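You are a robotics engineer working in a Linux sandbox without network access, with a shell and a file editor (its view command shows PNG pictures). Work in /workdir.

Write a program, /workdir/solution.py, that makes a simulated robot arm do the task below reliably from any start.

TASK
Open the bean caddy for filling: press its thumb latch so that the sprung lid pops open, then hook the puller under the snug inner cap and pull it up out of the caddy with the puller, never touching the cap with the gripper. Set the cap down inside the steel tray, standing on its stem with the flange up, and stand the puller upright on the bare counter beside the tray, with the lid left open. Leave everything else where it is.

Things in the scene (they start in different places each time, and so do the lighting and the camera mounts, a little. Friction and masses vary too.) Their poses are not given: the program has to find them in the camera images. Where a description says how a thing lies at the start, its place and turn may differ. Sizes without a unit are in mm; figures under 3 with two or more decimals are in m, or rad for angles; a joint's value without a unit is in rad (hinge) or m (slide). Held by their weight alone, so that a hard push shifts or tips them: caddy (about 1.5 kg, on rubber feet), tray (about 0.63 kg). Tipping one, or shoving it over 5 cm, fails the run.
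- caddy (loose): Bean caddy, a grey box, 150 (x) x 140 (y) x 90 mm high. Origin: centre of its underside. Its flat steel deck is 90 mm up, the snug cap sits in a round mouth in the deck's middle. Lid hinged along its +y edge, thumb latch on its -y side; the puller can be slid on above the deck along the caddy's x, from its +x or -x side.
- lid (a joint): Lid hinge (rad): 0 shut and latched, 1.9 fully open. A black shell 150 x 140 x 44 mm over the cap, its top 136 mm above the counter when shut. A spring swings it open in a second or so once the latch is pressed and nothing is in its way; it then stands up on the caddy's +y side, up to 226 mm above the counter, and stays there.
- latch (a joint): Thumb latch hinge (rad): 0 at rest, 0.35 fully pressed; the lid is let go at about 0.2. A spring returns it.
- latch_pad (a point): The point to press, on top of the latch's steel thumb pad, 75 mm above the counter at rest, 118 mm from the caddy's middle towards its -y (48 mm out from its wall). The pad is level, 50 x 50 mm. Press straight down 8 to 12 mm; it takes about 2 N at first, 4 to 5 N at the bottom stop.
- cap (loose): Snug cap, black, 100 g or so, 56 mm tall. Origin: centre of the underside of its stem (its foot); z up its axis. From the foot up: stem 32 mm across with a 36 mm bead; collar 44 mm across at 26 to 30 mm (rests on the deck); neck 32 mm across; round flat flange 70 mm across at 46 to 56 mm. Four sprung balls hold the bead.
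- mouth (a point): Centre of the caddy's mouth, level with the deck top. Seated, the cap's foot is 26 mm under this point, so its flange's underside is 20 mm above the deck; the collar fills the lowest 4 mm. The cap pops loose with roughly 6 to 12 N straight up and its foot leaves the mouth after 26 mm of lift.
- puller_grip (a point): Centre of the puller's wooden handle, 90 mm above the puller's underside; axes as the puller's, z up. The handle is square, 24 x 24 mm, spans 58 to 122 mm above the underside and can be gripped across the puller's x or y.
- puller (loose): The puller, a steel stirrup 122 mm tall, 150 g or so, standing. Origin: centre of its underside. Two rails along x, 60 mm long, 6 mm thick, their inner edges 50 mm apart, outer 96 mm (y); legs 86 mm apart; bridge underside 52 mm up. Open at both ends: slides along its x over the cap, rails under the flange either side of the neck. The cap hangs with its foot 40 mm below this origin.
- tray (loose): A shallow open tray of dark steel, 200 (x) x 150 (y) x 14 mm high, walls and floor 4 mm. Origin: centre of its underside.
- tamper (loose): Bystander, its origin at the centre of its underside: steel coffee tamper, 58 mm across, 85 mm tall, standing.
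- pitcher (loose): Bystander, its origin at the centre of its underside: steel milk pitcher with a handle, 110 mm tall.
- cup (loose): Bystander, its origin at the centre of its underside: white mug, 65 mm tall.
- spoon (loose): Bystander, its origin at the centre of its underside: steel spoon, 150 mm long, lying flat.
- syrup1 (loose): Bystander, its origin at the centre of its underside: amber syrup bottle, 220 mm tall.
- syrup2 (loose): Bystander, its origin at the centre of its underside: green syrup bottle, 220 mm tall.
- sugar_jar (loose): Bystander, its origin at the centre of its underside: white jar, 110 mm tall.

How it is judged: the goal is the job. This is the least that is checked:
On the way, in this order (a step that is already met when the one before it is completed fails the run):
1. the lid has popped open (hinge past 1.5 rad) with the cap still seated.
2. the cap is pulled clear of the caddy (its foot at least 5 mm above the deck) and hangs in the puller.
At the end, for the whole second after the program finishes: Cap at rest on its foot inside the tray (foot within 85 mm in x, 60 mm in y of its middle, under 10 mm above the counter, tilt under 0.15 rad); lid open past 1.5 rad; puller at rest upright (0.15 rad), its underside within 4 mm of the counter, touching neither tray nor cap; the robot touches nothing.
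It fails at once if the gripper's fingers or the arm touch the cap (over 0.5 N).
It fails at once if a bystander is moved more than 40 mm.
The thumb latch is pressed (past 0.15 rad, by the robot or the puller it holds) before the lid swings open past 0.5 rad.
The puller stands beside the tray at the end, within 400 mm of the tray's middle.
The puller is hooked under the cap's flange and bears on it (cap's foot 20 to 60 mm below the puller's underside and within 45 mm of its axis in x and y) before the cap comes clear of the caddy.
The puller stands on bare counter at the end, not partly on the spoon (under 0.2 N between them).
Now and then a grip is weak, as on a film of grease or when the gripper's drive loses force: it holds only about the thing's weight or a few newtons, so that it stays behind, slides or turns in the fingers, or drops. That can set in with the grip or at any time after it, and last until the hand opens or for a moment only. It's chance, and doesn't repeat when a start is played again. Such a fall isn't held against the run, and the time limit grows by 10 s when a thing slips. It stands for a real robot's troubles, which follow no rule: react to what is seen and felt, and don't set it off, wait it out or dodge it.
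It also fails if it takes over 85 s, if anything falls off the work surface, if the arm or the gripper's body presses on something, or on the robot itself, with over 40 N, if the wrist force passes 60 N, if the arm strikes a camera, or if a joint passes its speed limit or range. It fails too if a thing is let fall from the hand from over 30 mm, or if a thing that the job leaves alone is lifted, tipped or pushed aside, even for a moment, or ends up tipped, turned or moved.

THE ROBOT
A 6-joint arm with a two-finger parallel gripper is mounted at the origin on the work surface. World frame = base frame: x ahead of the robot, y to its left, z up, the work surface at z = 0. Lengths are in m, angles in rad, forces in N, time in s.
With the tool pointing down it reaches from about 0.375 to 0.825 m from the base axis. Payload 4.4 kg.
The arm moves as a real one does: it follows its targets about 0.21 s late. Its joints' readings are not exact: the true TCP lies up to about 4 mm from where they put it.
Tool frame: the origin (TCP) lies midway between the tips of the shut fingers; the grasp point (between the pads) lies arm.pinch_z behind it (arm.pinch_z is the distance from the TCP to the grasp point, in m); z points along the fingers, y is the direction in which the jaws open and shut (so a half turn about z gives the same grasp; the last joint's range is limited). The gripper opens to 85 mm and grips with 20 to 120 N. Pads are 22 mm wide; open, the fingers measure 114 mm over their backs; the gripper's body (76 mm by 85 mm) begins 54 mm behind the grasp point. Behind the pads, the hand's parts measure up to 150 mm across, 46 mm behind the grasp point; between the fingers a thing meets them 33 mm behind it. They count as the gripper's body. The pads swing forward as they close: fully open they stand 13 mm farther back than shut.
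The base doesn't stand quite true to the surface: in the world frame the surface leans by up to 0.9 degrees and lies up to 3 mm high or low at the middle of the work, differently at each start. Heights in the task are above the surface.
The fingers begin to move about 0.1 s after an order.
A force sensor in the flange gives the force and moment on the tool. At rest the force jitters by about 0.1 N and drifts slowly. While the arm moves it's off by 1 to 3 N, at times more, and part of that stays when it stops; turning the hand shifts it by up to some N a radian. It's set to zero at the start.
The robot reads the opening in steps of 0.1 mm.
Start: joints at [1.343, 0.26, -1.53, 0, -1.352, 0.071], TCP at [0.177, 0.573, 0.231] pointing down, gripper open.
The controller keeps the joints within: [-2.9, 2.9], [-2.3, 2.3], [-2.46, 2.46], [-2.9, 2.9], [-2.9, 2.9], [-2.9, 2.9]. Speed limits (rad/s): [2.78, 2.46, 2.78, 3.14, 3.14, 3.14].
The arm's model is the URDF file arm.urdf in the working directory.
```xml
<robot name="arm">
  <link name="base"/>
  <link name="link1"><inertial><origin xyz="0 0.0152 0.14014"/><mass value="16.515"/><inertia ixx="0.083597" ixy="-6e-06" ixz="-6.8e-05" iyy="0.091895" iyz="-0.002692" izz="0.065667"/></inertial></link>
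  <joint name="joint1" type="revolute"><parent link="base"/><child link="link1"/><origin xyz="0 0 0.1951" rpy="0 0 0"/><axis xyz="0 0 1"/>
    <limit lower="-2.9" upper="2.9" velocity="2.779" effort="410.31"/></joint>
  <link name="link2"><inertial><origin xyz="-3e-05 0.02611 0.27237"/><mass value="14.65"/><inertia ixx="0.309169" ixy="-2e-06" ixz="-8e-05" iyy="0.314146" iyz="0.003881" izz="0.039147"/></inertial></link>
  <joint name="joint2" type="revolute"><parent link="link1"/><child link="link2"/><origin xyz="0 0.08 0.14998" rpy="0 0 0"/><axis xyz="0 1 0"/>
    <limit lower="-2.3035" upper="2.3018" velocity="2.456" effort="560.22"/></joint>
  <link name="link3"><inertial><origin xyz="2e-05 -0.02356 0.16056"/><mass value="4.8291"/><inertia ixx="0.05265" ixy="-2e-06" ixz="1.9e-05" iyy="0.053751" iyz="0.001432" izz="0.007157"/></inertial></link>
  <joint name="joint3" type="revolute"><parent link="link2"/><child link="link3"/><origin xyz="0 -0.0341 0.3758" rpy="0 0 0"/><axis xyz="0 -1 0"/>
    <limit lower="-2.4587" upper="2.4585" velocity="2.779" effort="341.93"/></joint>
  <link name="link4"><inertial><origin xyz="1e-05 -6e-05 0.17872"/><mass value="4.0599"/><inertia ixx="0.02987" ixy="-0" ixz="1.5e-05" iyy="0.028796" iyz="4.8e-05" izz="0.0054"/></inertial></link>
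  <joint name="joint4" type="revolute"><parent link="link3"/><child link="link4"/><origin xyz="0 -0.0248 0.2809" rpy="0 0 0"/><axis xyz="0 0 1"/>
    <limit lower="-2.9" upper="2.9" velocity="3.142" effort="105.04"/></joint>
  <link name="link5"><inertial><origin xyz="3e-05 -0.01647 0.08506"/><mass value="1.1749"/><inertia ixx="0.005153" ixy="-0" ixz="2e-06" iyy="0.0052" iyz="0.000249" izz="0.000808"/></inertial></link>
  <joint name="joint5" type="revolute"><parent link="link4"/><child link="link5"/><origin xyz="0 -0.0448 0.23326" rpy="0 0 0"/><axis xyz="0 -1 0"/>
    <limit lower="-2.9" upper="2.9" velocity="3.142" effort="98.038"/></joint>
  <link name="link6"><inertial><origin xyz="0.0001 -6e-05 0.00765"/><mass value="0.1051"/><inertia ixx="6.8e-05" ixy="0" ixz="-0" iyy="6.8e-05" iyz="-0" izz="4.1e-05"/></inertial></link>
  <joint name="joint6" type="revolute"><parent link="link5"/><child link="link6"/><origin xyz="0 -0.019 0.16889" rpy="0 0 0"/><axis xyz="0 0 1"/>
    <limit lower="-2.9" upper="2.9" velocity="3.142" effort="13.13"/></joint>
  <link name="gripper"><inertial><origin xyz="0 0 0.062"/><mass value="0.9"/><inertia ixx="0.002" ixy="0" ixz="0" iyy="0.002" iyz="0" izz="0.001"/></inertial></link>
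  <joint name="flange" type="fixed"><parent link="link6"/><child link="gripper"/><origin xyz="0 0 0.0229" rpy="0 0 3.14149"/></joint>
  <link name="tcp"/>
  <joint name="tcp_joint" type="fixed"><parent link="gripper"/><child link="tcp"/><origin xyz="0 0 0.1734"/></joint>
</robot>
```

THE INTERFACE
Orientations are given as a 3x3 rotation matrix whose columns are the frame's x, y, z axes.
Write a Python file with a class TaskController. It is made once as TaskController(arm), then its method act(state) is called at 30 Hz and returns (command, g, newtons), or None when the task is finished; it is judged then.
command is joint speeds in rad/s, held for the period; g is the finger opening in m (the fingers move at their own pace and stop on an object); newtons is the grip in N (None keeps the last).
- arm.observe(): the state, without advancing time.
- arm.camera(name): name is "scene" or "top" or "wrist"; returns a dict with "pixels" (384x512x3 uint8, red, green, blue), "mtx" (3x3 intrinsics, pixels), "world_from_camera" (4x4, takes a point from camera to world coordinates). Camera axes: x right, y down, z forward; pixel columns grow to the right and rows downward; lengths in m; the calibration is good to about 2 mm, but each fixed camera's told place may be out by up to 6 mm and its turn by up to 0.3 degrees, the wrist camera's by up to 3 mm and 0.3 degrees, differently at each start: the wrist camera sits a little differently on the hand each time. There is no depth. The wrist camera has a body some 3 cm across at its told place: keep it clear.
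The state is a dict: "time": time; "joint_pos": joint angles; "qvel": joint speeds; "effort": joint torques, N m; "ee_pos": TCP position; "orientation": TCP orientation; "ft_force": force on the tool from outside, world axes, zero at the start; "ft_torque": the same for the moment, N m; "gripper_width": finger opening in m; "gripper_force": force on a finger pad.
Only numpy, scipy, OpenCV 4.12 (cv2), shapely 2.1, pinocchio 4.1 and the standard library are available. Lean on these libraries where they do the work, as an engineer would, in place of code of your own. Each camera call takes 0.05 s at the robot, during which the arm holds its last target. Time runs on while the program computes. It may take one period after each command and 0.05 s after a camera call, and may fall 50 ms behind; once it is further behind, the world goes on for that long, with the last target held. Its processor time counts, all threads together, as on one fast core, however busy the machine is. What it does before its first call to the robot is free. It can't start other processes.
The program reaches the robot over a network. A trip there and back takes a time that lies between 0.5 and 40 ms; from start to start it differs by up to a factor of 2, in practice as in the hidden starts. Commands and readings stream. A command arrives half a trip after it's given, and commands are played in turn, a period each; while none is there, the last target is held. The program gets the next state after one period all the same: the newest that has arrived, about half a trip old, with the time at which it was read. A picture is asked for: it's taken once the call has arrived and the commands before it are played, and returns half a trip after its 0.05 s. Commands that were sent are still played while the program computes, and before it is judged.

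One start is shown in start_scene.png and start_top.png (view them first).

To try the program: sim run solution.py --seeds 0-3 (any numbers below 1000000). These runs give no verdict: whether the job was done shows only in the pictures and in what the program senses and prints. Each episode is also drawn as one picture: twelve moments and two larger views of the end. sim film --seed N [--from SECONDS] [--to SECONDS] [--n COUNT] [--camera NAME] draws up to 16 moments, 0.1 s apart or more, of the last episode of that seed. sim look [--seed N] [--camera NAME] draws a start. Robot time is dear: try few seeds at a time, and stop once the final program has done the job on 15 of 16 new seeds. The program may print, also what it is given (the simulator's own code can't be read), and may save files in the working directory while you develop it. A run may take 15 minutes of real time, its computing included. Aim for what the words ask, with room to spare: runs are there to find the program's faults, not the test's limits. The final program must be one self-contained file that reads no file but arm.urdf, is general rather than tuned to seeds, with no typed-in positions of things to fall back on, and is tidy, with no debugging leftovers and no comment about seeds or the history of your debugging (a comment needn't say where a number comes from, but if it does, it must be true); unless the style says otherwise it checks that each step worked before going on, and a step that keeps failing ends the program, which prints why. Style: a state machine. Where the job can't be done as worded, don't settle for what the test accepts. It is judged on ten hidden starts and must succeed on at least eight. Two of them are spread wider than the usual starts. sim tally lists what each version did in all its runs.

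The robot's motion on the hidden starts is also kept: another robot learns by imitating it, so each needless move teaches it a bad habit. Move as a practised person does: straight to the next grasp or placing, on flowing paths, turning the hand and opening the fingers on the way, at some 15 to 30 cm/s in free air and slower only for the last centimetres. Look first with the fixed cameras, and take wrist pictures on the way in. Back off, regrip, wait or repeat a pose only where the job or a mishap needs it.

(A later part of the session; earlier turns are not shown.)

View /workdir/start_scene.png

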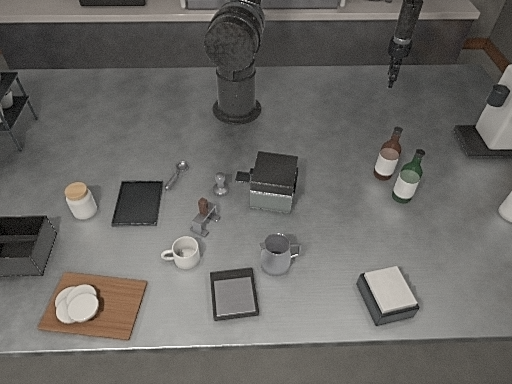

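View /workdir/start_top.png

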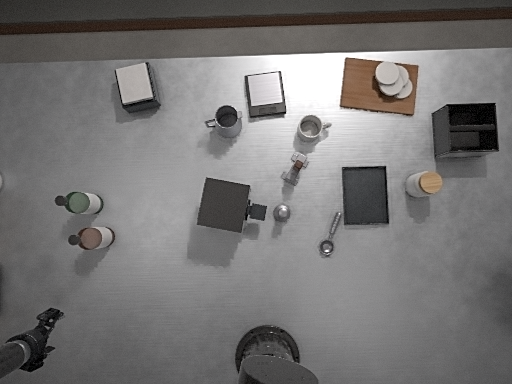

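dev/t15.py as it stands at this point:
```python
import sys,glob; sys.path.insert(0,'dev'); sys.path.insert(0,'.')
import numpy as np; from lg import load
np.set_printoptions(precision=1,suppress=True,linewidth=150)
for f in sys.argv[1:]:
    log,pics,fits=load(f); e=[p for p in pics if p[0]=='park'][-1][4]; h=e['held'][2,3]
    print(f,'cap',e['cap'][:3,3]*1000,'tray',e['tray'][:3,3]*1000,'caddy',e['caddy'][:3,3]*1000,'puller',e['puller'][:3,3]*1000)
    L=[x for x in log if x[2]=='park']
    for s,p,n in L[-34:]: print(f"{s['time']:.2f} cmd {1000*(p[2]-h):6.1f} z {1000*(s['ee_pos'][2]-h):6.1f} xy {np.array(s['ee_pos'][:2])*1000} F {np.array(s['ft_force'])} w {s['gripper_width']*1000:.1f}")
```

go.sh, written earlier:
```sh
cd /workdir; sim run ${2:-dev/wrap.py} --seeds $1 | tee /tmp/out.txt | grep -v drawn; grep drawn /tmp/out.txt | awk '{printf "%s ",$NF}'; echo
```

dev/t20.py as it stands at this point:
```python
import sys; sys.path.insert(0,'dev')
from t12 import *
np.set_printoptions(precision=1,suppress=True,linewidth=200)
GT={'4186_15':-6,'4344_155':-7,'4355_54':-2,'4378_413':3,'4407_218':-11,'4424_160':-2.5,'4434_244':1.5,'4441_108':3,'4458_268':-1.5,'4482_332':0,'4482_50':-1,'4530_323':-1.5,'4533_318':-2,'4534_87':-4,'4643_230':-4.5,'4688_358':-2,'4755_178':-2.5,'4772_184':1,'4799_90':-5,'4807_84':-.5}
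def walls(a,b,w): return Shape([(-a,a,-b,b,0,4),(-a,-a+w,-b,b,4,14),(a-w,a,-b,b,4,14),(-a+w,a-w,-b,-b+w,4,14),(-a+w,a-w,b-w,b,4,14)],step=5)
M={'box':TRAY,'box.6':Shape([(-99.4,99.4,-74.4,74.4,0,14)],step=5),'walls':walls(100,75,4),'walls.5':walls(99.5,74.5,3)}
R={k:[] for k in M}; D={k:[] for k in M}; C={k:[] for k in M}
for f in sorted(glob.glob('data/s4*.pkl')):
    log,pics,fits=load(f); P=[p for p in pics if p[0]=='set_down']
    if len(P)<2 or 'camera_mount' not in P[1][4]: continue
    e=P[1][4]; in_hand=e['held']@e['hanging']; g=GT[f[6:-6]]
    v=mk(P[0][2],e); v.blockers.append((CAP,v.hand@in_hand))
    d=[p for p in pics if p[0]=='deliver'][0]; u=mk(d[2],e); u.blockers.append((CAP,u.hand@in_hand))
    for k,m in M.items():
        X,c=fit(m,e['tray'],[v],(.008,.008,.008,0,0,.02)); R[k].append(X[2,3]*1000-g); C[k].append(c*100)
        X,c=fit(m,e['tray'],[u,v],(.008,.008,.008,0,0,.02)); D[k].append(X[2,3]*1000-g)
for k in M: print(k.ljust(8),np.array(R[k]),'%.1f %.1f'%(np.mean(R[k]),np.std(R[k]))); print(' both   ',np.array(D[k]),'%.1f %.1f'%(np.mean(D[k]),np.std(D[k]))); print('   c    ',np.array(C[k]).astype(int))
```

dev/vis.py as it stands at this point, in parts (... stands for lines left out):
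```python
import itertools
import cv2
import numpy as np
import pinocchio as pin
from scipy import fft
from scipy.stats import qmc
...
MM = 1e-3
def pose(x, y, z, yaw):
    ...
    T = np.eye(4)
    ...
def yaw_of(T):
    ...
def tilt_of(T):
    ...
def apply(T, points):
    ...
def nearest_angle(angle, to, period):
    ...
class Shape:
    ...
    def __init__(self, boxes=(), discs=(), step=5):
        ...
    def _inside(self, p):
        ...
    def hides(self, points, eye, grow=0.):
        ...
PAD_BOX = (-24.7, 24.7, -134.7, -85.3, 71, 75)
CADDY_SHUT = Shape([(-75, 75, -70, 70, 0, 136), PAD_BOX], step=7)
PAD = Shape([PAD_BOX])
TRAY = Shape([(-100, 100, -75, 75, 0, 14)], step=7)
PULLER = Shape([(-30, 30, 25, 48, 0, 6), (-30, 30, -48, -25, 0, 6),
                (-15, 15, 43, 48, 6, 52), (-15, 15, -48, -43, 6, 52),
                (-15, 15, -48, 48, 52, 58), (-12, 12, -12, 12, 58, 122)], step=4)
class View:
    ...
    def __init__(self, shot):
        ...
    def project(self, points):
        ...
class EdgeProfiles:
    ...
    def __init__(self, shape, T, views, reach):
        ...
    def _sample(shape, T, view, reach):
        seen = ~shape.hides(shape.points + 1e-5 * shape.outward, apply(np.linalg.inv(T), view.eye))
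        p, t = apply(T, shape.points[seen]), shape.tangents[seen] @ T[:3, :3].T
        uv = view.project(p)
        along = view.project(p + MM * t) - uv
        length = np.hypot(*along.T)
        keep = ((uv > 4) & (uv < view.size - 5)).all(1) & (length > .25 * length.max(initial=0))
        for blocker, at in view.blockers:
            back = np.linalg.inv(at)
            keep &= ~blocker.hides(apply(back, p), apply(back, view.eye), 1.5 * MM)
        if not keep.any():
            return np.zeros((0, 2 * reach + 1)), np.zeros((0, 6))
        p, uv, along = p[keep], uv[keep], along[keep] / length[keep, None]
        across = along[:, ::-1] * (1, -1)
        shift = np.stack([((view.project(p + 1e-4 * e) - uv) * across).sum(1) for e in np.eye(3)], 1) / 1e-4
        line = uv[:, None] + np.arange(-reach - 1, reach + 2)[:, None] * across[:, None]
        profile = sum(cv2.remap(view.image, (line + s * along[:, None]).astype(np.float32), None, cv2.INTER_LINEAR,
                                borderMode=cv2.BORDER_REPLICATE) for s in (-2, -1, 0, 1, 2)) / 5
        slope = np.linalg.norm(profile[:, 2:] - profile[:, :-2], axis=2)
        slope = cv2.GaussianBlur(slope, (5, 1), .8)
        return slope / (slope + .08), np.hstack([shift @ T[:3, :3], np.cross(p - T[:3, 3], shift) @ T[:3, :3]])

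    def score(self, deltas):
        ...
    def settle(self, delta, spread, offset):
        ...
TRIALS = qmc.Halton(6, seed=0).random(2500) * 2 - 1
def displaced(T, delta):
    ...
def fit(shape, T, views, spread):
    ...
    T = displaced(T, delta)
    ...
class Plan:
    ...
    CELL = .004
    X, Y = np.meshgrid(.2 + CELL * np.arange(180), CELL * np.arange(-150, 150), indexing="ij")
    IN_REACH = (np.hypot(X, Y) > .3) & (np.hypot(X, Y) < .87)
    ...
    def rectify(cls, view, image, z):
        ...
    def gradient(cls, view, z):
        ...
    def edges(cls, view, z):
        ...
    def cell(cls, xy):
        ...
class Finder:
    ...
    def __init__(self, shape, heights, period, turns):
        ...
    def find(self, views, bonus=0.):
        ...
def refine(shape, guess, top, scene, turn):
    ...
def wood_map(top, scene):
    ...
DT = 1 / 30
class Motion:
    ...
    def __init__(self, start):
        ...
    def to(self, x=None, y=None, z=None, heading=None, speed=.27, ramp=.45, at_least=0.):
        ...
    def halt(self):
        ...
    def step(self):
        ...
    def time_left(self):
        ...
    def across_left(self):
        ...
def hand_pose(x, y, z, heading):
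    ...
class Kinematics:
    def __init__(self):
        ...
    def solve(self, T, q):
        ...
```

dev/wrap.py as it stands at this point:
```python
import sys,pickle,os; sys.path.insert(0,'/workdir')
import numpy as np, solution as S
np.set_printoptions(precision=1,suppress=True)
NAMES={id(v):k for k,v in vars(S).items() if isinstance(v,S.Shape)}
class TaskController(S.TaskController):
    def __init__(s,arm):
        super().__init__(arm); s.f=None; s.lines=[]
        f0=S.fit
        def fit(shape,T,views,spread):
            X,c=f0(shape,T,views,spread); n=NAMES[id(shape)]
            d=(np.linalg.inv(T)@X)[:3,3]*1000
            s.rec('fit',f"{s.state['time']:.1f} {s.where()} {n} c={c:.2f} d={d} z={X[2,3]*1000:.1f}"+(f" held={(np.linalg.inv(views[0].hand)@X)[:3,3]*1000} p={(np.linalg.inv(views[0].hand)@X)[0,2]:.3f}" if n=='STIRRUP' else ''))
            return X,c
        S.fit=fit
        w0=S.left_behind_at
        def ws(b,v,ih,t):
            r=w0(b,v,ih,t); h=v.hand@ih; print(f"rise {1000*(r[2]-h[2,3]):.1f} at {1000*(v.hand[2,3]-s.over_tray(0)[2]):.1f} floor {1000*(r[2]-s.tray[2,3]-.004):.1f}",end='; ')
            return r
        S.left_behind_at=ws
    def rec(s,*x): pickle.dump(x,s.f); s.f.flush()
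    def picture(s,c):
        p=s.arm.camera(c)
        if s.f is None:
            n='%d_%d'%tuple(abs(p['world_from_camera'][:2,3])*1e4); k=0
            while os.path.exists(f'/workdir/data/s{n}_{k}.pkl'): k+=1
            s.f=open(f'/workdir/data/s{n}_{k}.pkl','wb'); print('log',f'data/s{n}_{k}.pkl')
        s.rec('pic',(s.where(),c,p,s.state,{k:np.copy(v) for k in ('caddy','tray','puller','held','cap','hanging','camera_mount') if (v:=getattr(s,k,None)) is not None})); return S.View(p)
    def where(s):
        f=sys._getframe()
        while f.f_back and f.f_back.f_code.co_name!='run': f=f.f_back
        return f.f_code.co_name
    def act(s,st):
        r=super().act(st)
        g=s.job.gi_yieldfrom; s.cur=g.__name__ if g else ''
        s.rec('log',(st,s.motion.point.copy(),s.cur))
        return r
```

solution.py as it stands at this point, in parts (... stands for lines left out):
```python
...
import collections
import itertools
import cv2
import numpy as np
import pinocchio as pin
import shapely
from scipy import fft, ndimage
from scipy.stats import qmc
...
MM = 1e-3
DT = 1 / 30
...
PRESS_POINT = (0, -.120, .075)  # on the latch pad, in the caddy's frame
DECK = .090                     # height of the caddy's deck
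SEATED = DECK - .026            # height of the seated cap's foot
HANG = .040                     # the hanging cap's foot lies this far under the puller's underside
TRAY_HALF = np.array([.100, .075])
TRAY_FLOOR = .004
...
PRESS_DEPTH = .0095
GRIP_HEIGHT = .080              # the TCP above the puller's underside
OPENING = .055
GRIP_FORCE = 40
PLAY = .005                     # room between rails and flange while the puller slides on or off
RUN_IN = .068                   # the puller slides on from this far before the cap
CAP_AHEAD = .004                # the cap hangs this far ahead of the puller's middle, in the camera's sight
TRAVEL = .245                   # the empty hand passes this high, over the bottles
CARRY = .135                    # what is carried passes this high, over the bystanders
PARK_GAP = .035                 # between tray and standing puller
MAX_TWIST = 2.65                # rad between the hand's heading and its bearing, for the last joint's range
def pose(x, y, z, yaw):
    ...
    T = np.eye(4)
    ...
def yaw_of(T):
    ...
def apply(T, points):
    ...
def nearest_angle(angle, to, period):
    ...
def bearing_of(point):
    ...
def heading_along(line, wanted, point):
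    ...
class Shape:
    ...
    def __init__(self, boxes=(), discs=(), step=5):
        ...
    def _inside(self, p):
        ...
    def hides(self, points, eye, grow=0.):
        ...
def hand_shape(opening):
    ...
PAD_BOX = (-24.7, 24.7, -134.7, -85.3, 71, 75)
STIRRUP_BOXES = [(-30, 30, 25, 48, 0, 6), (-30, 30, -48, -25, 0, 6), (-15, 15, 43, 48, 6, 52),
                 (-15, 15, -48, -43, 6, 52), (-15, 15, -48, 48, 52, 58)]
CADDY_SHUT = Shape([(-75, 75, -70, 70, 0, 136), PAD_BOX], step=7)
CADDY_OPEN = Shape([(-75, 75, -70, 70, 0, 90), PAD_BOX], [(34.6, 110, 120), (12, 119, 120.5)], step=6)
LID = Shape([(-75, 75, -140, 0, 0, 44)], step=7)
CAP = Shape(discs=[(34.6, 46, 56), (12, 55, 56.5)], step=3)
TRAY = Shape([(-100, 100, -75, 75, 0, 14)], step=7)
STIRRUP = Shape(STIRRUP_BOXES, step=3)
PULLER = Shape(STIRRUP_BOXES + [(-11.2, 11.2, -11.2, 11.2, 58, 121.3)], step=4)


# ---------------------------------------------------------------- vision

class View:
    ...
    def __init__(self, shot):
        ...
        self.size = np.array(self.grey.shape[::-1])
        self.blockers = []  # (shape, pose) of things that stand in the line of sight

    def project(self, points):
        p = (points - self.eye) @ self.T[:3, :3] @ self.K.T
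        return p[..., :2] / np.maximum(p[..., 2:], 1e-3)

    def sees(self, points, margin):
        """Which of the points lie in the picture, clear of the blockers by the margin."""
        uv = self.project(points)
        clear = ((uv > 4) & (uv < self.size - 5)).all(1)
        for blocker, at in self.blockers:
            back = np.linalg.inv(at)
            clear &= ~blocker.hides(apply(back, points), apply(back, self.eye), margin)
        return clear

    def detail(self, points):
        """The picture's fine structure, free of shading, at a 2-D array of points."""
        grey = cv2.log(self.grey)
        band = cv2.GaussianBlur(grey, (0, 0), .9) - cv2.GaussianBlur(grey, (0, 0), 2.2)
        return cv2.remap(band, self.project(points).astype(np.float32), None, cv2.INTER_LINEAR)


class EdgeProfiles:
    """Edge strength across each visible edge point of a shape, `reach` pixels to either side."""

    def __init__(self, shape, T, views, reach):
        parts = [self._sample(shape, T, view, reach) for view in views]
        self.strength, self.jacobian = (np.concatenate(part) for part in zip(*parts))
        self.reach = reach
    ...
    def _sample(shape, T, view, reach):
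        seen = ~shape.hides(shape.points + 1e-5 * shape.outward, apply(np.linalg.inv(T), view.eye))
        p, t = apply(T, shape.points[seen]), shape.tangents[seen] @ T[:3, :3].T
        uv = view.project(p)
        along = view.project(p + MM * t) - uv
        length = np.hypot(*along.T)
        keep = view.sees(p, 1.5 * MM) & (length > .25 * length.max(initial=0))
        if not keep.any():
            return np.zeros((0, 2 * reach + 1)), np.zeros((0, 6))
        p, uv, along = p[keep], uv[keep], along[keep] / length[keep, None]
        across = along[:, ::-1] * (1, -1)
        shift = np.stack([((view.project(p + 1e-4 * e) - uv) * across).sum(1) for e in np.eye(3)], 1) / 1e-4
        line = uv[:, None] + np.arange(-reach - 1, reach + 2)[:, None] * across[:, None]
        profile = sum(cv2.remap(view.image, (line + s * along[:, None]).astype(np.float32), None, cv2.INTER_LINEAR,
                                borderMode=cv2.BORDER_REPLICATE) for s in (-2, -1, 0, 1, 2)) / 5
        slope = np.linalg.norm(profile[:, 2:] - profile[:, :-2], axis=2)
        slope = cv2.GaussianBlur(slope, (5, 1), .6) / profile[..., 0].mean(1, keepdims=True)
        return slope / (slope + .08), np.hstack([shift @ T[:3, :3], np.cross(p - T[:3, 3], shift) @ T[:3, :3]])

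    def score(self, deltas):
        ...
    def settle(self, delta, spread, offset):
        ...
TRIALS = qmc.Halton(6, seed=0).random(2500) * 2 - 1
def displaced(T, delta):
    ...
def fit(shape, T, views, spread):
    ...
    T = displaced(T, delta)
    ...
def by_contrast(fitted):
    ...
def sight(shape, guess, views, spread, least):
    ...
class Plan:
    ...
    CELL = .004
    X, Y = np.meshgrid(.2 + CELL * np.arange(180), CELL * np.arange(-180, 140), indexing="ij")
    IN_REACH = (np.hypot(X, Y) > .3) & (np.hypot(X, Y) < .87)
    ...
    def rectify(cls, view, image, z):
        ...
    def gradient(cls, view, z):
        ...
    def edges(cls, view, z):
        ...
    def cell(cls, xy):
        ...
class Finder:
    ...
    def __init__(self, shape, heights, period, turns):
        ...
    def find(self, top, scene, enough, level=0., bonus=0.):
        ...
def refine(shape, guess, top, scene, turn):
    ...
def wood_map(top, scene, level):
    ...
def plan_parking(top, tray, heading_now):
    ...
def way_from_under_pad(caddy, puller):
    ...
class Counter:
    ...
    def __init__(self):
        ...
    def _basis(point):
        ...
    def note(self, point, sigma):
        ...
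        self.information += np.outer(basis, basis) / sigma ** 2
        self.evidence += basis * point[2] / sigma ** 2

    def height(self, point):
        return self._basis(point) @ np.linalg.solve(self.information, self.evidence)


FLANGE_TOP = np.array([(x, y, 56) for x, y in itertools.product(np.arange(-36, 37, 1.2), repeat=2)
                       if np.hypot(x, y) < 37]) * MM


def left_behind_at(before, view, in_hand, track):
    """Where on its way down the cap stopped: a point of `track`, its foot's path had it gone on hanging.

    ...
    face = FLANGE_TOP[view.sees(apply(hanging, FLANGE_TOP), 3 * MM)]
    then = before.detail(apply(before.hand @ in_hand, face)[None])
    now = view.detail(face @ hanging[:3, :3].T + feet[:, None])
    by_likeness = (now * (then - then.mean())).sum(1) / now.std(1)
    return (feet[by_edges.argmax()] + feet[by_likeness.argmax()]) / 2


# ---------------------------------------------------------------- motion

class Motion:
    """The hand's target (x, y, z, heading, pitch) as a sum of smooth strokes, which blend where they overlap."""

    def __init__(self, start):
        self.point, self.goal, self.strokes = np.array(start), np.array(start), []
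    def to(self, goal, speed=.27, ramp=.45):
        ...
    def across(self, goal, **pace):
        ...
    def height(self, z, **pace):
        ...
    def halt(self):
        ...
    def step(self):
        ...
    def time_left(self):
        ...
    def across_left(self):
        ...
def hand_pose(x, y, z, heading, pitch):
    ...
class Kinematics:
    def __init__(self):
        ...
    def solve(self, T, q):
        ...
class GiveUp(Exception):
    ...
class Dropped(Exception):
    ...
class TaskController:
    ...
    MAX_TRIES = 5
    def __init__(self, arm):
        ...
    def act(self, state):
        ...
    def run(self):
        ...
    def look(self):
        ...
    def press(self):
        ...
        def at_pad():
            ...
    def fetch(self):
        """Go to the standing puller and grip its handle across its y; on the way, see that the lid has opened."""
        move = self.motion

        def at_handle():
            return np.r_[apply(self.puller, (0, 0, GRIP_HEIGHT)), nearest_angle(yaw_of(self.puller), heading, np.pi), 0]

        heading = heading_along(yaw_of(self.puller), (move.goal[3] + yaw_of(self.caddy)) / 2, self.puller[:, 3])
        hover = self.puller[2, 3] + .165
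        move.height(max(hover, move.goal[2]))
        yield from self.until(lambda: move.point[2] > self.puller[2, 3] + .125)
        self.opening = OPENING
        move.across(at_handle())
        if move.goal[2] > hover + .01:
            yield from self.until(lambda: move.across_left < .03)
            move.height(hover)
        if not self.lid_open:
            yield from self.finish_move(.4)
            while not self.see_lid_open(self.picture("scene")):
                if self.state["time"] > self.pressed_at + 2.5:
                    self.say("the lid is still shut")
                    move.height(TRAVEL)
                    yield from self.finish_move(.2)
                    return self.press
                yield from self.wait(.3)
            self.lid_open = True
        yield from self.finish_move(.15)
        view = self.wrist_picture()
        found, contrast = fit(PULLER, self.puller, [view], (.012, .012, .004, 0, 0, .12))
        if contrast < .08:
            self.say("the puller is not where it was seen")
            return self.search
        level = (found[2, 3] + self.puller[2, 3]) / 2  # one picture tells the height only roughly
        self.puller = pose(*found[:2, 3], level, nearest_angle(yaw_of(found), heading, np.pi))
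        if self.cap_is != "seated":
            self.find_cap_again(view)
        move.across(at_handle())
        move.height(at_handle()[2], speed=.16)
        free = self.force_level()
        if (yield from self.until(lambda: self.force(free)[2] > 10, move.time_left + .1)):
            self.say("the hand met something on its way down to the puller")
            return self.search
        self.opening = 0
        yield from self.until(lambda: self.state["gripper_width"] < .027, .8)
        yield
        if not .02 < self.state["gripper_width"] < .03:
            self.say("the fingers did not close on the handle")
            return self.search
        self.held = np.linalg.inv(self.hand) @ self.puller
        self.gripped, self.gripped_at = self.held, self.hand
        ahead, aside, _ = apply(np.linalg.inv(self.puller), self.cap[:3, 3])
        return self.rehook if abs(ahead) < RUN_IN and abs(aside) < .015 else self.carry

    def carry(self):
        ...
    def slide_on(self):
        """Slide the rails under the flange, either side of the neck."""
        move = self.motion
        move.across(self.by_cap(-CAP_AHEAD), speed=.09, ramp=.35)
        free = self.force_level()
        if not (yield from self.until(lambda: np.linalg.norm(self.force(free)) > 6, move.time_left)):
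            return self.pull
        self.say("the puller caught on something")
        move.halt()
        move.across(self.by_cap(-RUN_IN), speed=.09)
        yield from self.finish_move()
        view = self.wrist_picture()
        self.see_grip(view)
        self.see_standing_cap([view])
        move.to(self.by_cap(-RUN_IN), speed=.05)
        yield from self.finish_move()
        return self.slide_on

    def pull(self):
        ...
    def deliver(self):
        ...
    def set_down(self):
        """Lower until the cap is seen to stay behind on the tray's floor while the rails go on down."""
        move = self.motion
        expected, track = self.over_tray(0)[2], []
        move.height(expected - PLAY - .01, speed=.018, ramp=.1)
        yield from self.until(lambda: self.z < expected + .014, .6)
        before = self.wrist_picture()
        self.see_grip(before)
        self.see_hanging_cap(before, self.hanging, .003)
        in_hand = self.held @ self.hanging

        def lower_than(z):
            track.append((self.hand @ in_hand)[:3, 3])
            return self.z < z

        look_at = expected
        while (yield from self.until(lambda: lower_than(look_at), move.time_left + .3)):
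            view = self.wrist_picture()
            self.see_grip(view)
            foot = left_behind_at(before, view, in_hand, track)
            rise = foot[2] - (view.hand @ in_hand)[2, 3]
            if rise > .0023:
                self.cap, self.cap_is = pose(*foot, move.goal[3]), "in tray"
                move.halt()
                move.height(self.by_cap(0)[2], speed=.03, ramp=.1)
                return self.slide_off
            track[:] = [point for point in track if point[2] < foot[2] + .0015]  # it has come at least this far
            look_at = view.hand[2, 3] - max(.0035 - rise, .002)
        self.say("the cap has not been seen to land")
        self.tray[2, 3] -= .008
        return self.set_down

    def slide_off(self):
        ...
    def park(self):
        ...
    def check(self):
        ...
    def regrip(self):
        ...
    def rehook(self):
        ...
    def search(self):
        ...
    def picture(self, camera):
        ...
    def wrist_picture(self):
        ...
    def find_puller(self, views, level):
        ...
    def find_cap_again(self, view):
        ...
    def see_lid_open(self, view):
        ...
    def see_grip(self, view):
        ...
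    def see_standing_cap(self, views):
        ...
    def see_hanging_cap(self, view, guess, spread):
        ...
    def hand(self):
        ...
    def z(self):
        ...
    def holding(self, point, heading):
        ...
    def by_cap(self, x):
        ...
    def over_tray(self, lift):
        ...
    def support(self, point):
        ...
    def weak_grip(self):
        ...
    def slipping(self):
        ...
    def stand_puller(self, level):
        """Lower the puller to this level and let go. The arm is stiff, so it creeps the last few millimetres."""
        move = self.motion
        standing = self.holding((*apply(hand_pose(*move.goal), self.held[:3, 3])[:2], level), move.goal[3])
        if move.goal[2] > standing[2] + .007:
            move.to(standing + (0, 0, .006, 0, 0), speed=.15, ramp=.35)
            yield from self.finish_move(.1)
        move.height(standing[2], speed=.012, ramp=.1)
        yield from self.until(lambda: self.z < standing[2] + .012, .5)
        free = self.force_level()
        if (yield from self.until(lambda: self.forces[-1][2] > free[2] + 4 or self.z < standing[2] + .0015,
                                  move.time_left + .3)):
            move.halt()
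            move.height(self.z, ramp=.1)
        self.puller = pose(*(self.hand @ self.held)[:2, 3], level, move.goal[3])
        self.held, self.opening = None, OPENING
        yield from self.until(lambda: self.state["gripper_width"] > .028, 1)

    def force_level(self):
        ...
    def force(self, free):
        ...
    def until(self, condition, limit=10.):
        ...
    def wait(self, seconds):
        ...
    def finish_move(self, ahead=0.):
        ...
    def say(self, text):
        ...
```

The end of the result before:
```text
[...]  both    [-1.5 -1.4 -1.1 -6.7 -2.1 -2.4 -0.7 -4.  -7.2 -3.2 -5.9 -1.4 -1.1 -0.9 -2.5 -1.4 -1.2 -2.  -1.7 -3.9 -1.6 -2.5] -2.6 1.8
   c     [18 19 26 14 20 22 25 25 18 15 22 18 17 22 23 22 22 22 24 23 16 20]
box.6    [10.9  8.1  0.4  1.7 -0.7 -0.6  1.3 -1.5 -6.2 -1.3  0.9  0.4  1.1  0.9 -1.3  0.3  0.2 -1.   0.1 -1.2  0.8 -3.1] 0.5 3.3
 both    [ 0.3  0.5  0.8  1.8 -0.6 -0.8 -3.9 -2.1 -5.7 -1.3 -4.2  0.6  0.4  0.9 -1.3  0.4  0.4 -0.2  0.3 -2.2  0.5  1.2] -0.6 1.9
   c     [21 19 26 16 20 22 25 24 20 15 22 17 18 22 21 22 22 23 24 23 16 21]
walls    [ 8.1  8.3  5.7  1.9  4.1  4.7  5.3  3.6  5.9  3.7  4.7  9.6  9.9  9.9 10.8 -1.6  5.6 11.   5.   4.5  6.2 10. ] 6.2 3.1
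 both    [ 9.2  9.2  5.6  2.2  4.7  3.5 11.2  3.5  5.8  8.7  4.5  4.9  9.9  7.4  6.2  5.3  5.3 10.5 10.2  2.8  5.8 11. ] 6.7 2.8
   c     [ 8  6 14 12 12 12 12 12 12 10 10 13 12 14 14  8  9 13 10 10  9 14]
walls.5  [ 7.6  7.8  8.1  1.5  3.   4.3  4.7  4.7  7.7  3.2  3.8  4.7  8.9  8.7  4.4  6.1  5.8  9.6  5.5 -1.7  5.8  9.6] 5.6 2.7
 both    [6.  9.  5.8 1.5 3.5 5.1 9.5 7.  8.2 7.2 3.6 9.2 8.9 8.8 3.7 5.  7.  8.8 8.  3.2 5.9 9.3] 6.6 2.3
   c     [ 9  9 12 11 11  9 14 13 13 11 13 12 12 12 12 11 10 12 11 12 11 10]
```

```bash
cd /workdir && cat > dev/t21.py <<'E'
import sys; sys.path.insert(0,'dev')
exec(open('dev/t20.py').read().split('R={k')[0])
T6=M['box.6']; sp=(.003,.003,.01,0,0,0); E=[]
for f in sorted(glob.glob('data/s4*.pkl')):
    log,pics,fits=load(f); P=[p for p in pics if p[0]=='set_down']
    if len(P)<2 or 'camera_mount' not in P[1][4]: continue
    e=P[1][4]; in_hand=e['held']@e['hanging']; g=GT[f[6:-6]]; t0=P[0][3]['time']
    ref=mk(P[0][2],e); ih=np.linalg.inv(ref.hand)@fit(CAP,ref.hand@in_hand,[ref],(.003,.003,.003,0,0,0))[0]
    ref.blockers.append((CAP,ref.hand@in_hand))
    d=[p for p in pics if p[0]=='deliver'][0]; u=mk(d[2],e); u.blockers.append((CAP,u.hand@in_hand))
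    floor=fit(T6,e['tray'],[u,ref],(.008,.008,.008,0,0,.02))[0][2,3]+.004; out=[]
    for _,c,p,st,e2 in P[1:4]:
        v=mk(p,e); h=v.hand@in_hand; z=h[2,3]
        tr=np.array([(pin.SE3(np.array(s['orientation']),np.array(s['ee_pos'])).homogeneous@in_hand)[:3,3] for s,_,_ in log if t0<=s['time']<=st['time']]+[h[:3,3]])
        steps=np.arange(len(tr)); feet=np.transpose([np.interp(np.linspace(0,steps[-1],60),steps,x) for x in tr.T])
        a=feet[EdgeProfiles(CAP,h,[v],12).score(np.c_[apply(np.linalg.inv(h),feet),0*feet]).argmax()][2]-z
        up=np.arange(0,.015,.0002); a2=up[EdgeProfiles(CAP,h,[v],12).score(np.outer(up,[0,0,1,0,0,0])).argmax()]
        b=fit(CAP,v.hand@ih@pose(0,0,.003,0),[v],sp)[0][2,3]-(v.hand@ih)[2,3]
        b2=fit(CAP,h@pose(0,0,.003,0),[v],sp)[0][2,3]-z
        t=max(floor-z,0); true=max(g/1000+.004-z,0); r=np.array([true,t,a,a2,b,b2,np.median([t,a,b]),np.median([t,a,b2]),np.median([t,a2,b]),np.median([t,a2,b2])])*1000; E.append(r[1:]-r[0])
        out.append(str(r))
    print(f[6:-4].ljust(11),' '.join(out))
E=np.array(E); print('tray track vert 3Dref 3D med...'); print(E.mean(0),E.std(0),np.abs(E).max(0),sep='\n')
E
python3 dev/t21.py
```

```text
4186_15_1   [ 0.   0.  -0.   0.   0.5  0.3  0.   0.   0.   0. ] [ 0.   0.   0.   0.   0.1 -0.1  0.   0.   0.   0. ] [3.2 3.5 2.4 3.6 4.5 4.3 3.5 3.5 3.6 3.6]
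4186_15_2   [ 0.   0.   0.   0.   0.1 -0.3  0.   0.   0.   0. ] [ 0.   0.   0.   0.  -0.1 -0.1  0.   0.   0.   0. ] [3.5 3.9 2.4 3.6 4.4 4.1 3.9 3.9 3.9 3.9]
4344_155_0  [0.  0.  4.  0.  2.1 2.9 2.1 2.9 0.  0. ]
4355_54_0   [ 0.   0.4 -0.   0.   0.9  1.3  0.4  0.4  0.4  0.4] [2.3 4.1 5.  3.6 3.3 3.7 4.1 4.1 3.6 3.7]
4378_413_0  [1.3 0.7 1.4 0.2 1.2 0.6 1.2 0.7 0.7 0.6] [3.9 3.3 3.3 5.6 3.1 2.5 3.3 3.3 3.3 3.3]
4407_218_2  [ 0.   0.  -0.   0.   0.4 -0.4  0.  -0.   0.   0. ] [ 2.9  2.1 -0.   0.   2.5  1.9  2.1  1.9  2.1  1.9] [6.8 6.  4.7 7.  6.  5.2 6.  5.2 6.  6. ]
4424_160_1  [ 0.   0.  -0.   0.   0.1  0.8  0.   0.   0.   0. ] [1.8 0.  2.1 3.4 5.2 5.4 2.1 2.1 3.4 3.4] [4.2 0.4 3.9 4.6 3.7 4.1 3.7 3.9 3.7 4.1]
4434_244_0  [2.1 0.  0.  0.  1.6 0.1 0.  0.  0.  0. ] [ 5.7  3.6 -0.   0.   4.7  3.3  3.6  3.3  3.6  3.3] [9.6 7.5 2.8 3.2 7.8 6.5 7.5 6.5 7.5 6.5]
4441_108_0  [1.1 0.  0.  2.4 1.7 1.2 0.  0.  1.7 1.2] [4.9 0.  5.3 4.4 3.7 3.4 3.7 3.4 3.7 3.4]
4458_268_1  [0.5 0.  0.  0.  1.1 1.4 0.  0.  0.  0. ] [4.1 2.9 6.6 0.2 1.7 1.9 2.9 2.9 1.7 1.9]
4482_332_0  [2.  0.  3.  3.8 2.8 3.3 2.8 3.  2.8 3.3]
4482_50_1   [ 0.   0.  -0.   0.  -0.5 -0.8 -0.  -0.   0.   0. ] [2.3 2.9 2.5 3.4 1.5 1.1 2.5 2.5 2.9 2.9]
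4530_323_0  [ 0.   0.   0.   0.  -1.9 -2.3  0.   0.   0.   0. ] [2.4 2.8 2.8 2.6 2.6 2.2 2.8 2.8 2.6 2.6]
4533_318_2  [ 0.   0.5 -0.   0.   0.5  0.7  0.5  0.5  0.5  0.5] [3.1 4.  5.5 6.8 3.7 3.8 4.  4.  4.  4. ]
4534_87_0   [ 0.   0.  -0.   0.   6.2  7.2  0.   0.   0.   0. ] [2.1 0.8 0.  0.  5.6 6.2 0.8 0.8 0.8 0.8] [5.6 4.3 3.4 6.2 4.6 5.4 4.3 4.3 4.6 5.4]
4643_230_0  [ 0.   0.  -0.   0.  -0.8 -1.  -0.  -0.   0.   0. ] [1.3 1.8 3.2 0.  2.6 2.3 2.6 2.3 1.8 1.8]
4643_230_1  [0.  0.  0.  0.  0.6 0.4 0.  0.  0.  0. ] [0.8 1.2 3.3 2.6 1.6 1.  1.6 1.2 1.6 1.2]
4688_358_1  [0.  0.  0.  0.  1.2 2.1 0.  0.  0.  0. ] [2.4 2.2 2.7 2.6 0.4 1.2 2.2 2.2 2.2 2.2]
4755_178_0  [ 0.8  1.1  0.1  0.  -0.3 -0.9  0.1  0.1  0.   0. ] [4.4 4.7 4.3 3.2 2.3 1.5 4.3 4.3 3.2 3.2]
4772_184_0  [ 4.6  2.4 -0.   0.   3.   2.1  2.4  2.1  2.4  2.1] [8.2 6.  0.  0.  6.6 5.8 6.  5.8 6.  5.8] [11.8  9.6  0.   0.  10.2  9.3  9.6  9.3  9.6  9.3]
4799_90_1   [0.  0.  0.  0.  0.5 0.3 0.  0.  0.  0. ] [2.2 2.7 0.  0.  2.4 2.3 2.4 2.3 2.4 2.3] [5.8 6.3 9.8 7.2 4.5 4.4 6.3 6.3 6.3 6.3]
4807_84_1   [ 0.   0.  -0.   0.  -0.4 -0.3 -0.  -0.   0.   0. ] [1.  2.3 2.8 4.6 1.3 0.9 2.3 2.3 2.3 2.3]
tray track vert 3Dref 3D med...
[-0.5 -0.6 -0.7  0.  -0.1 -0.2 -0.3 -0.3 -0.3]
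[1.2 2.8 2.7 1.5 1.9 1.  1.1 1.  1.1]
[ 4.9 11.8 11.8  6.2  7.2  2.2  3.1  2.5  3.1]
```

```bash
cd /workdir && python3 - <<'E'
s=open('solution.py').read()
a=s.index('FLANGE_TOP ='); b=s.index('# ---------------------------------------------------------------- motion')
s=s[:a]+'''def cap_foot(view, hanging, floor):
    """Where the cap's foot is while the puller comes down: at the pose `hanging`, or left behind above it.

    The height is the median of three cues, each of which errs at times: the tray's floor as it was seen,
    the cap's shift in the picture (which its rocking disturbs), and its size (which needs light).
    """
    guess = hanging @ pose(0, 0, .004, 0)
    by_shift, by_size = (fit(CAP, guess, [view], (play, play, .008, 0, 0, 0))[0][:3, 3] for play in (0, .003))
    return np.r_[by_size[:2], np.median([max(floor, hanging[2, 3]), by_shift[2], by_size[2]])]


'''+s[b:]
a=s.index('    def sees(self'); b=s.index('class EdgeProfiles')
s=s[:a].rstrip()+'\n\n\n'+s[b:]
s=s.replace('''        keep = view.sees(p, 1.5 * MM) & (length > .25 * length.max(initial=0))
''','''        keep = ((uv > 4) & (uv < view.size - 5)).all(1) & (length > .25 * length.max(initial=0))
        for blocker, at in view.blockers:
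            back = np.linalg.inv(at)
            keep &= ~blocker.hides(apply(back, p), apply(back, view.eye), 1.5 * MM)
''')
s=s.replace("TRAY = Shape([(-100, 100, -75, 75, 0, 14)], step=7)","TRAY = Shape([(-99.4, 99.4, -74.4, 74.4, 0, 14)], step=6)")
a=s.index('        expected, track = self.over_tray'); b=s.index('        self.say("the cap has not been seen to land")')
s=s[:a]+'''        look_at = self.over_tray(0)[2]
        move.height(look_at - PLAY - .01, speed=.018, ramp=.1)
        yield from self.until(lambda: self.z < look_at + .014, .6)
        view = self.wrist_picture()
        self.see_grip(view)
        self.see_hanging_cap(view, self.hanging, .003)
        tray = sight(TRAY, self.tray, [self.tray_view, view], (.008, .008, .008, 0, 0, .02), .1)
        while (yield from self.until(lambda: self.z < look_at, move.time_left + .3)):
            view = self.wrist_picture()
            self.see_grip(view)
            hanging = view.hand @ self.held @ self.hanging
            foot = cap_foot(view, hanging, tray[2, 3] + TRAY_FLOOR)
            rise = foot[2] - hanging[2, 3]
            if rise > .002:
                self.cap, self.cap_is = pose(*foot, move.goal[3]), "in tray"
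                move.halt()
                move.height(self.by_cap(0)[2], speed=.03, ramp=.1)
                return self.slide_off
            look_at = view.hand[2, 3] - np.clip(.0035 - rise, .002, .0035)
'''+s[b:]
s=s.replace('''        view = self.wrist_picture()
        self.see_grip(view)
        self.see_hanging_cap(view, self.hanging, .005)
''','''        self.tray_view = view = self.wrist_picture()
        self.see_grip(view)
        self.see_hanging_cap(view, self.hanging, .005)
''')
s=s.replace('''        if move.goal[2] > standing[2] + .007:
            move.to(standing + (0, 0, .006, 0, 0), speed=.15, ramp=.35)
            yield from self.finish_move(.1)
        move.height(standing[2], speed=.012, ramp=.1)
        yield from self.until(lambda: self.z < standing[2] + .012, .5)
''','''        if move.goal[2] > standing[2] + .011:
            move.to(standing + (0, 0, .01, 0, 0), speed=.15, ramp=.35)
            yield from self.finish_move(.1)
        move.height(standing[2], speed=.012, ramp=.1)
        yield from self.until(lambda: self.z < standing[2] + .016, .5)
''').replace("so it creeps the last few millimetres","so it creeps the last centimetre")
open('solution.py','w').write(s)
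w=open('dev/wrap.py').read()
w=w.replace("w0=S.left_behind_at","w0=S.cap_foot").replace("S.left_behind_at=ws","S.cap_foot=ws").replace('''        def ws(b,v,ih,t):
            r=w0(b,v,ih,t); h=v.hand@ih;''','''        def ws(v,h,t):
            r=w0(v,h,t);''')
open('dev/wrap.py','w').write(w)
E
cat > dev/t22.py <<'E'
import sys; sys.path.insert(0,'dev')
exec(open('dev/t20.py').read().split('R={k')[0])
E=[]
for f in sorted(glob.glob('data/s4*.pkl')):
    log,pics,fits=load(f); P=[p for p in pics if p[0]=='set_down']
    if len(P)<2 or 'camera_mount' not in P[1][4]: continue
    e=P[1][4]; in_hand=e['held']@e['hanging']; g=GT[f[6:-6]]
    ref=mk(P[0][2],e); ref.blockers.append((CAP,ref.hand@in_hand))
    d=[p for p in pics if p[0]=='deliver'][0]; u=mk(d[2],e); u.blockers.append((CAP,u.hand@in_hand))
    floor=fit(TRAY,e['tray'],[u,ref],(.008,.008,.008,0,0,.02))[0][2,3]+.004; out=[]
    for _,c,p,st,e2 in P[1:4]:
        v=mk(p,e2); h=v.hand@e2['held']@e['hanging']; z=h[2,3]
        t=time.process_time(); r=cap_foot(v,h,floor)[2]-z; t=time.process_time()-t
        true=max(g/1000+.004-z,0); E.append((r-true)*1000); out.append(f"{true*1000:.1f}/{r*1000:.1f}")
    print(f[6:-4].ljust(11),'tray err %.1f'%(floor*1000-4-g),'  '.join(out),'%.0f ms'%(t*1000))
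print(np.mean(E),np.std(E),np.abs(E).max())
E
OMP_NUM_THREADS=1 python3 dev/t22.py; cat dev/t6.py
```

```text
4186_15_1   tray err 0.3 0.0/0.2  0.0/0.1  3.1/4.3 18 ms
4186_15_2   tray err 0.5 0.0/0.0  0.0/0.1  3.4/4.0 15 ms
4344_155_0  tray err 0.8 0.0/0.5 16 ms
4355_54_0   tray err 1.7 0.0/1.0  2.4/4.1 16 ms
4378_413_0  tray err -0.6 1.3/0.7  3.9/3.2 15 ms
4407_218_2  tray err -0.8 0.0/0.0  2.8/2.0  6.5/5.7 16 ms
4424_160_1  tray err -3.8 0.0/0.1  1.8/4.6  4.2/4.1 15 ms
4434_244_0  tray err -2.1 2.1/0.1  5.7/3.4  9.5/6.5 16 ms
4441_108_0  tray err -5.6 1.1/1.1  4.8/2.9 16 ms
4458_268_1  tray err -1.2 0.5/0.5  4.0/2.8 16 ms
4482_332_0  tray err -4.3 2.0/2.8 16 ms
4482_50_1   tray err 0.6 0.0/0.0  2.4/3.0 15 ms
4530_323_0  tray err 0.4 0.0/-0.9  2.3/2.5 15 ms
4533_318_2  tray err 0.9 0.0/0.9  3.4/4.2 17 ms
4534_87_0   tray err -1.3 0.0/0.5  2.2/0.9  5.7/5.0 16 ms
4643_230_0  tray err 0.5 0.0/-0.4  1.2/1.7 16 ms
4643_230_1  tray err 0.5 0.0/0.2  0.5/1.0 15 ms
4688_358_1  tray err -0.1 0.0/1.3  2.2/2.1 15 ms
4755_178_0  tray err 0.3 0.8/0.0  4.5/3.2 15 ms
4772_184_0  tray err -2.1 4.6/2.3  8.1/5.8  11.7/9.2 15 ms
4799_90_1   tray err 0.5 0.0/0.0  2.1/2.4  5.7/6.2 15 ms
4807_84_1   tray err 1.3 0.0/-0.1  0.5/1.8 15 ms
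-0.18360030312170403 1.1643075775647318 3.085040498883935
import sys,pickle,time,glob; sys.path.insert(0,'.')
from solution import *
tc=TaskController(None); ims=[]
for i,f in enumerate(sorted(glob.glob('data/start_*.pkl'))):
    d=pickle.load(open(f,'rb')); V=[View(d['top']),View(d['scene'])]
    C,c=tc.caddy_finder.find(*V,.2); T,t=tc.tray_finder.find(*V,.18); P,p=tc.find_puller(V,0)
    t0=time.time(); pk=plan_parking(V[0],T,yaw_of(C)); print(i,f'{c:.2f} {t:.2f} {p:.2f} cy={yaw_of(C):.2f}',pk and round(pk[2],2),end=' | ' if i%3<2 else '\n')
    im=d['top']['pixels'][...,::-1].copy()
    if pk:
        S=pose(*apply(T,(*pk[1],0)),pk[2]); cv2.polylines(im,[V[0].project(apply(S,[(.03,.048,0),(-.03,.048,0),(-.03,-.048,0),(.03,-.048,0)])).round().astype(np.int32)],1,(0,255,0)); cv2.circle(im,V[0].project(apply(T,(*pk[0],0))).astype(int),5,(0,0,255))
    for X,hx,hy,z in ((C,.075,.07,.136),(C@pose(0,-.11,0,0),.025,.025,.075),(T,.1,.075,.014),(P,.03,.048,.03)): cv2.polylines(im,[V[0].project(apply(X,[(hx,hy,z),(-hx,hy,z),(-hx,-hy,z),(hx,-hy,z)])).round().astype(np.int32)],1,(255,200,0))
    ims.append(im[85:300,115:450])
while len(ims)%6: ims.append(ims[0]*0)
cv2.imwrite('pics/m0.png',np.vstack([np.hstack(ims[i:i+6]) for i in range(0,len(ims),6)]))
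```

```bash
cd /workdir && cat > dev/t23.py <<'E'
import sys,pickle,glob; sys.path.insert(0,'.'); sys.path.insert(0,'dev')
import solution as S, solution_prev as O, numpy as np
a,b=S.Finder(S.TRAY,(14,),np.pi,36),O.Finder(O.TRAY,(14,),np.pi,36); r=[]
for f in sorted(glob.glob('data/start*.pkl')):
    d=pickle.load(open(f,'rb'))
    if 'top' not in d: continue
    V=[S.View(d['top']),S.View(d['scene'])]; (T,t),(U,u)=a.find(*V,.18),b.find(*V,.18); r.append((t,u,np.linalg.norm(T[:3,3]-U[:3,3])*1000))
r=np.array(r); print(len(r),r.min(0),r.max(0))
E
OMP_NUM_THREADS=1 python3 dev/t23.py
cat > dev/bias.py <<'E'
import sys; sys.path.insert(0,'/workdir/dev'); sys.path.insert(0,'/workdir')
import wrap
class TaskController(wrap.TaskController):
    def stand_puller(s,level):
        print('level %.1f'%(level*1000)); return super().stand_puller(level-.005)
E
bash dev/go.sh 207,209 dev/bias.py; python3 dev/t15.py $(grep -o 'data/s.*pkl' /tmp/out.txt)
```

```text
72 [0.2623243  0.26719484 0.05869481] [0.41907215 0.41954914 2.04850621]
seed 207: ran (27.65 s, 0.15 s of it while the program computed)
  peaks (forces smoothed over 0.04 s; joint_speed as a share of its limit): {'wrist_N': 23.53, 'joint_speed': 0.39}
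  printed:
    log data/s4772_184_1.pkl
      8.1 s  the grip is weak: putting the puller down
    level 0.7
    rise 1.7 at -0.9 floor 0.7; rise 3.7 at -3.3 floor 0.3; level 0.2
     26.2 s  finished
seed 209: ran (22.87 s, 0.15 s of it while the program computed)
  peaks (forces smoothed over 0.04 s; joint_speed as a share of its limit): {'wrist_N': 39.33, 'joint_speed': 0.35}
  printed:
    log data/s4434_244_1.pkl
    rise -0.4 at -1.0 floor -1.4; rise 3.0 at -4.5 floor -1.5; level 0.1
     21.4 s  finished
2 run
/workdir/pics/film_137_207.png /workdir/pics/film_137_209.png 
data/s4772_184_1.pkl cap [ 536.4 -316.     2.7] tray [ 534.9 -315.2   -1.6] caddy [512.7 179.3   1.3] puller [687.8  24.2  -4.4]
24.14 cmd   37.7 z   37.0 xy [ 439.1 -322.9] F [-2.6 -1.3 -2.1] w 23.5
24.18 cmd   37.7 z   36.8 xy [ 433.5 -323. ] F [-1.8 -0.8 -3.2] w 23.5
24.21 cmd   37.7 z   36.8 xy [ 427.8 -323.2] F [-1.8 -1.1 -2.7] w 23.5
24.24 cmd   37.7 z   37.0 xy [ 422.  -323.4] F [-2.1 -2.  -2.5] w 23.5
24.27 cmd   37.7 z   37.2 xy [ 416.2 -323.6] F [-2.3 -1.5 -3. ] w 23.5
24.36 cmd   37.4 z   38.0 xy [ 401.9 -324.2] F [-3.3 -1.  -2.6] w 23.5
24.39 cmd   36.6 z   38.4 xy [ 396.8 -324.3] F [-3.5 -1.6 -1.8] w 23.5
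24.43 cmd   35.2 z   38.8 xy [ 392.4 -324.5] F [-2.8 -1.3 -2. ] w 23.5
24.46 cmd   33.1 z   39.3 xy [ 388.5 -324.7] F [-2.7 -1.5 -1.8] w 23.5
24.49 cmd   30.3 z   39.6 xy [ 385.2 -325. ] F [-3.  -2.1 -1.2] w 23.5
24.52 cmd   27.0 z   39.7 xy [ 382.3 -325.3] F [-3.2 -2.2 -2. ] w 23.5
24.56 cmd   23.3 z   39.6 xy [ 379.9 -325.6] F [-3.2 -2.2 -1.3] w 23.5
24.59 cmd   19.6 z   39.0 xy [ 377.9 -325.9] F [-3.6 -1.5 -1. ] w 23.5
24.62 cmd   16.0 z   37.8 xy [ 376.3 -326.2] F [-3.7 -1.4 -1.3] w 23.5
24.66 cmd   12.7 z   36.2 xy [ 375.  -326.3] F [-3.5 -1.1 -2.2] w 23.5
24.69 cmd    9.9 z   34.3 xy [ 374.1 -326.5] F [-2.6 -1.2 -1.5] w 23.5
24.73 cmd    7.8 z   32.1 xy [ 373.6 -326.6] F [-3.  -1.7 -0.8] w 23.5
24.76 cmd    6.3 z   29.6 xy [ 373.2 -326.7] F [-3.2 -2.3 -1.5] w 23.5
24.79 cmd    5.5 z   26.7 xy [ 372.8 -326.6] F [-3.4 -2.  -1.3] w 23.5
24.82 cmd    5.0 z   23.5 xy [ 372.3 -326.4] F [-2.9 -2.3 -2.1] w 23.5
24.86 cmd    4.6 z   20.0 xy [ 371.7 -326.1] F [-2.7 -1.8 -1.7] w 23.5
24.89 cmd    4.2 z   16.5 xy [ 371.  -325.7] F [-3.  -1.1 -1.3] w 23.5
24.93 cmd    3.8 z   13.2 xy [ 370.3 -325.2] F [-3.  -1.8 -2.2] w 23.5
24.96 cmd    3.4 z   10.2 xy [ 369.6 -324.7] F [-1.4 -1.  -2. ] w 23.5
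24.99 cmd    3.0 z    7.7 xy [ 369.  -324.4] F [-2.  -1.6 -2.5] w 23.5
25.02 cmd    2.6 z    5.8 xy [ 368.5 -324.1] F [-2.1 -1.6 -2.7] w 23.5
25.06 cmd    2.2 z    4.4 xy [ 368.3 -324. ] F [-2.8 -2.4 -3. ] w 23.5
25.09 cmd    1.8 z    3.5 xy [ 368.3 -324.1] F [-2.8 -1.6 -3.1] w 23.5
25.12 cmd    1.4 z    3.0 xy [ 368.4 -324.2] F [-2.6 -1.2  1.2] w 23.5
25.16 cmd    1.2 z    2.9 xy [ 368.6 -324.4] F [-3.3 -0.2  5. ] w 23.5
25.19 cmd    1.3 z    2.9 xy [ 368.8 -324.6] F [-3.7  0.   7.4] w 23.5
25.23 cmd    1.9 z    2.9 xy [ 369.  -324.8] F [-4.   0.5  9.3] w 23.5
25.26 cmd    2.5 z    2.8 xy [ 369.2 -325. ] F [-5.   0.9  8.2] w 23.5
25.29 cmd    2.9 z    2.7 xy [ 369.6 -325.2] F [-2.1 -1.4  0.5] w 27.1
data/s4434_244_1.pkl cap [ 584.  -339.2    3.5] tray [ 582.4 -338.5    1. ] caddy [503.  218.9   1.6] puller [515.3 -89.1  -0.1]
19.36 cmd   38.5 z   38.6 xy [ 499.8 -363.4] F [ 3.7 -0.2 -2.3] w 23.5
19.39 cmd   38.5 z   38.2 xy [ 494.8 -364.6] F [ 5.   0.  -1.6] w 23.5
19.43 cmd   38.5 z   37.9 xy [ 489.5 -365.9] F [ 4.2 -0.  -1.9] w 23.5
19.46 cmd   38.5 z   37.8 xy [ 484.  -367.2] F [ 3.2  0.1 -1.5] w 23.5
19.49 cmd   38.5 z   37.8 xy [ 478.5 -368.6] F [ 3.4  0.6 -0.8] w 23.5
19.52 cmd   38.5 z   38.0 xy [ 472.8 -370.1] F [ 2.9 -0.4 -1.2] w 23.5
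19.56 cmd   38.4 z   38.2 xy [ 467.2 -371.6] F [ 2.9 -0.6 -1.4] w 23.5
19.65 cmd   38.1 z   39.1 xy [ 452.1 -375.7] F [ 1.7 -2.2 -1.7] w 23.5
19.68 cmd   37.4 z   39.5 xy [ 447.3 -376.9] F [ 1.8 -1.9 -2.6] w 23.5
19.72 cmd   35.9 z   40.0 xy [ 443.2 -378. ] F [ 2.7 -1.2 -1.8] w 23.5
19.75 cmd   33.8 z   40.4 xy [ 439.7 -379. ] F [ 2.1 -1.9 -1. ] w 23.5
19.78 cmd   31.0 z   40.6 xy [ 436.8 -380. ] F [ 2.9 -1.9 -0.8] w 23.5
19.82 cmd   27.6 z   40.7 xy [ 434.2 -381. ] F [ 2.8 -0.6 -0.7] w 23.5
19.85 cmd   23.9 z   40.4 xy [ 432.  -381.9] F [ 3.7 -1.1 -0.4] w 23.5
19.88 cmd   20.1 z   39.6 xy [ 430.1 -382.6] F [ 3.  -1.2 -0.8] w 23.5
19.92 cmd   16.4 z   38.4 xy [ 428.6 -383.2] F [ 3.2 -1.  -0.8] w 23.5
19.95 cmd   13.1 z   36.7 xy [ 427.3 -383.7] F [ 3.1 -0.2 -1.8] w 23.5
19.98 cmd   10.2 z   35.1 xy [ 426.6 -384.1] F [ 3.1 -0.5 -1.5] w 23.5
20.02 cmd    8.1 z   33.1 xy [ 426.1 -384.4] F [ 2.4 -1.  -0.2] w 23.5
20.05 cmd    6.7 z   30.8 xy [ 425.7 -384.6] F [ 2.9 -1.  -0.3] w 23.5
20.08 cmd    5.9 z   28.0 xy [ 425.4 -384.6] F [ 3.  -1.1 -0.4] w 23.5
20.12 cmd    5.4 z   24.8 xy [ 425.  -384.5] F [ 3.5 -1.6 -1.1] w 23.5
20.15 cmd    5.0 z   21.4 xy [ 424.5 -384.2] F [ 2.8 -1.6 -0.6] w 23.5
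20.18 cmd    4.6 z   17.8 xy [ 423.9 -383.9] F [ 3.8 -1.1 -0.6] w 23.5
20.22 cmd    4.2 z   14.4 xy [ 423.3 -383.4] F [ 4.1 -1.1 -1.4] w 23.5
20.25 cmd    3.8 z   11.3 xy [ 422.6 -383. ] F [ 3.2 -1.6 -0.3] w 23.5
20.28 cmd    3.4 z    8.6 xy [ 422.  -382.6] F [ 2.9 -0.8 -1.4] w 23.5
20.32 cmd    3.0 z    6.5 xy [ 421.6 -382.4] F [ 3.5 -0.7 -1.6] w 23.5
20.35 cmd    2.6 z    4.9 xy [ 421.3 -382.3] F [ 2.8 -1.  -1.6] w 23.5
20.38 cmd    2.3 z    4.1 xy [ 421.5 -382.5] F [ 6.  -1.6 20.9] w 23.6
20.42 cmd    2.5 z    3.9 xy [ 421.8 -382.7] F [ 7.1  4.2 42.7] w 23.6
20.45 cmd    3.0 z    3.9 xy [ 421.8 -382.8] F [ 5.7  6.4 42.7] w 23.6
20.48 cmd    3.7 z    3.8 xy [ 422.  -382.9] F [ 6.   6.7 37.4] w 23.6
20.52 cmd    4.1 z    3.6 xy [ 422.3 -383.2] F [ 3.1 -1.4 -1.2] w 27.1
```

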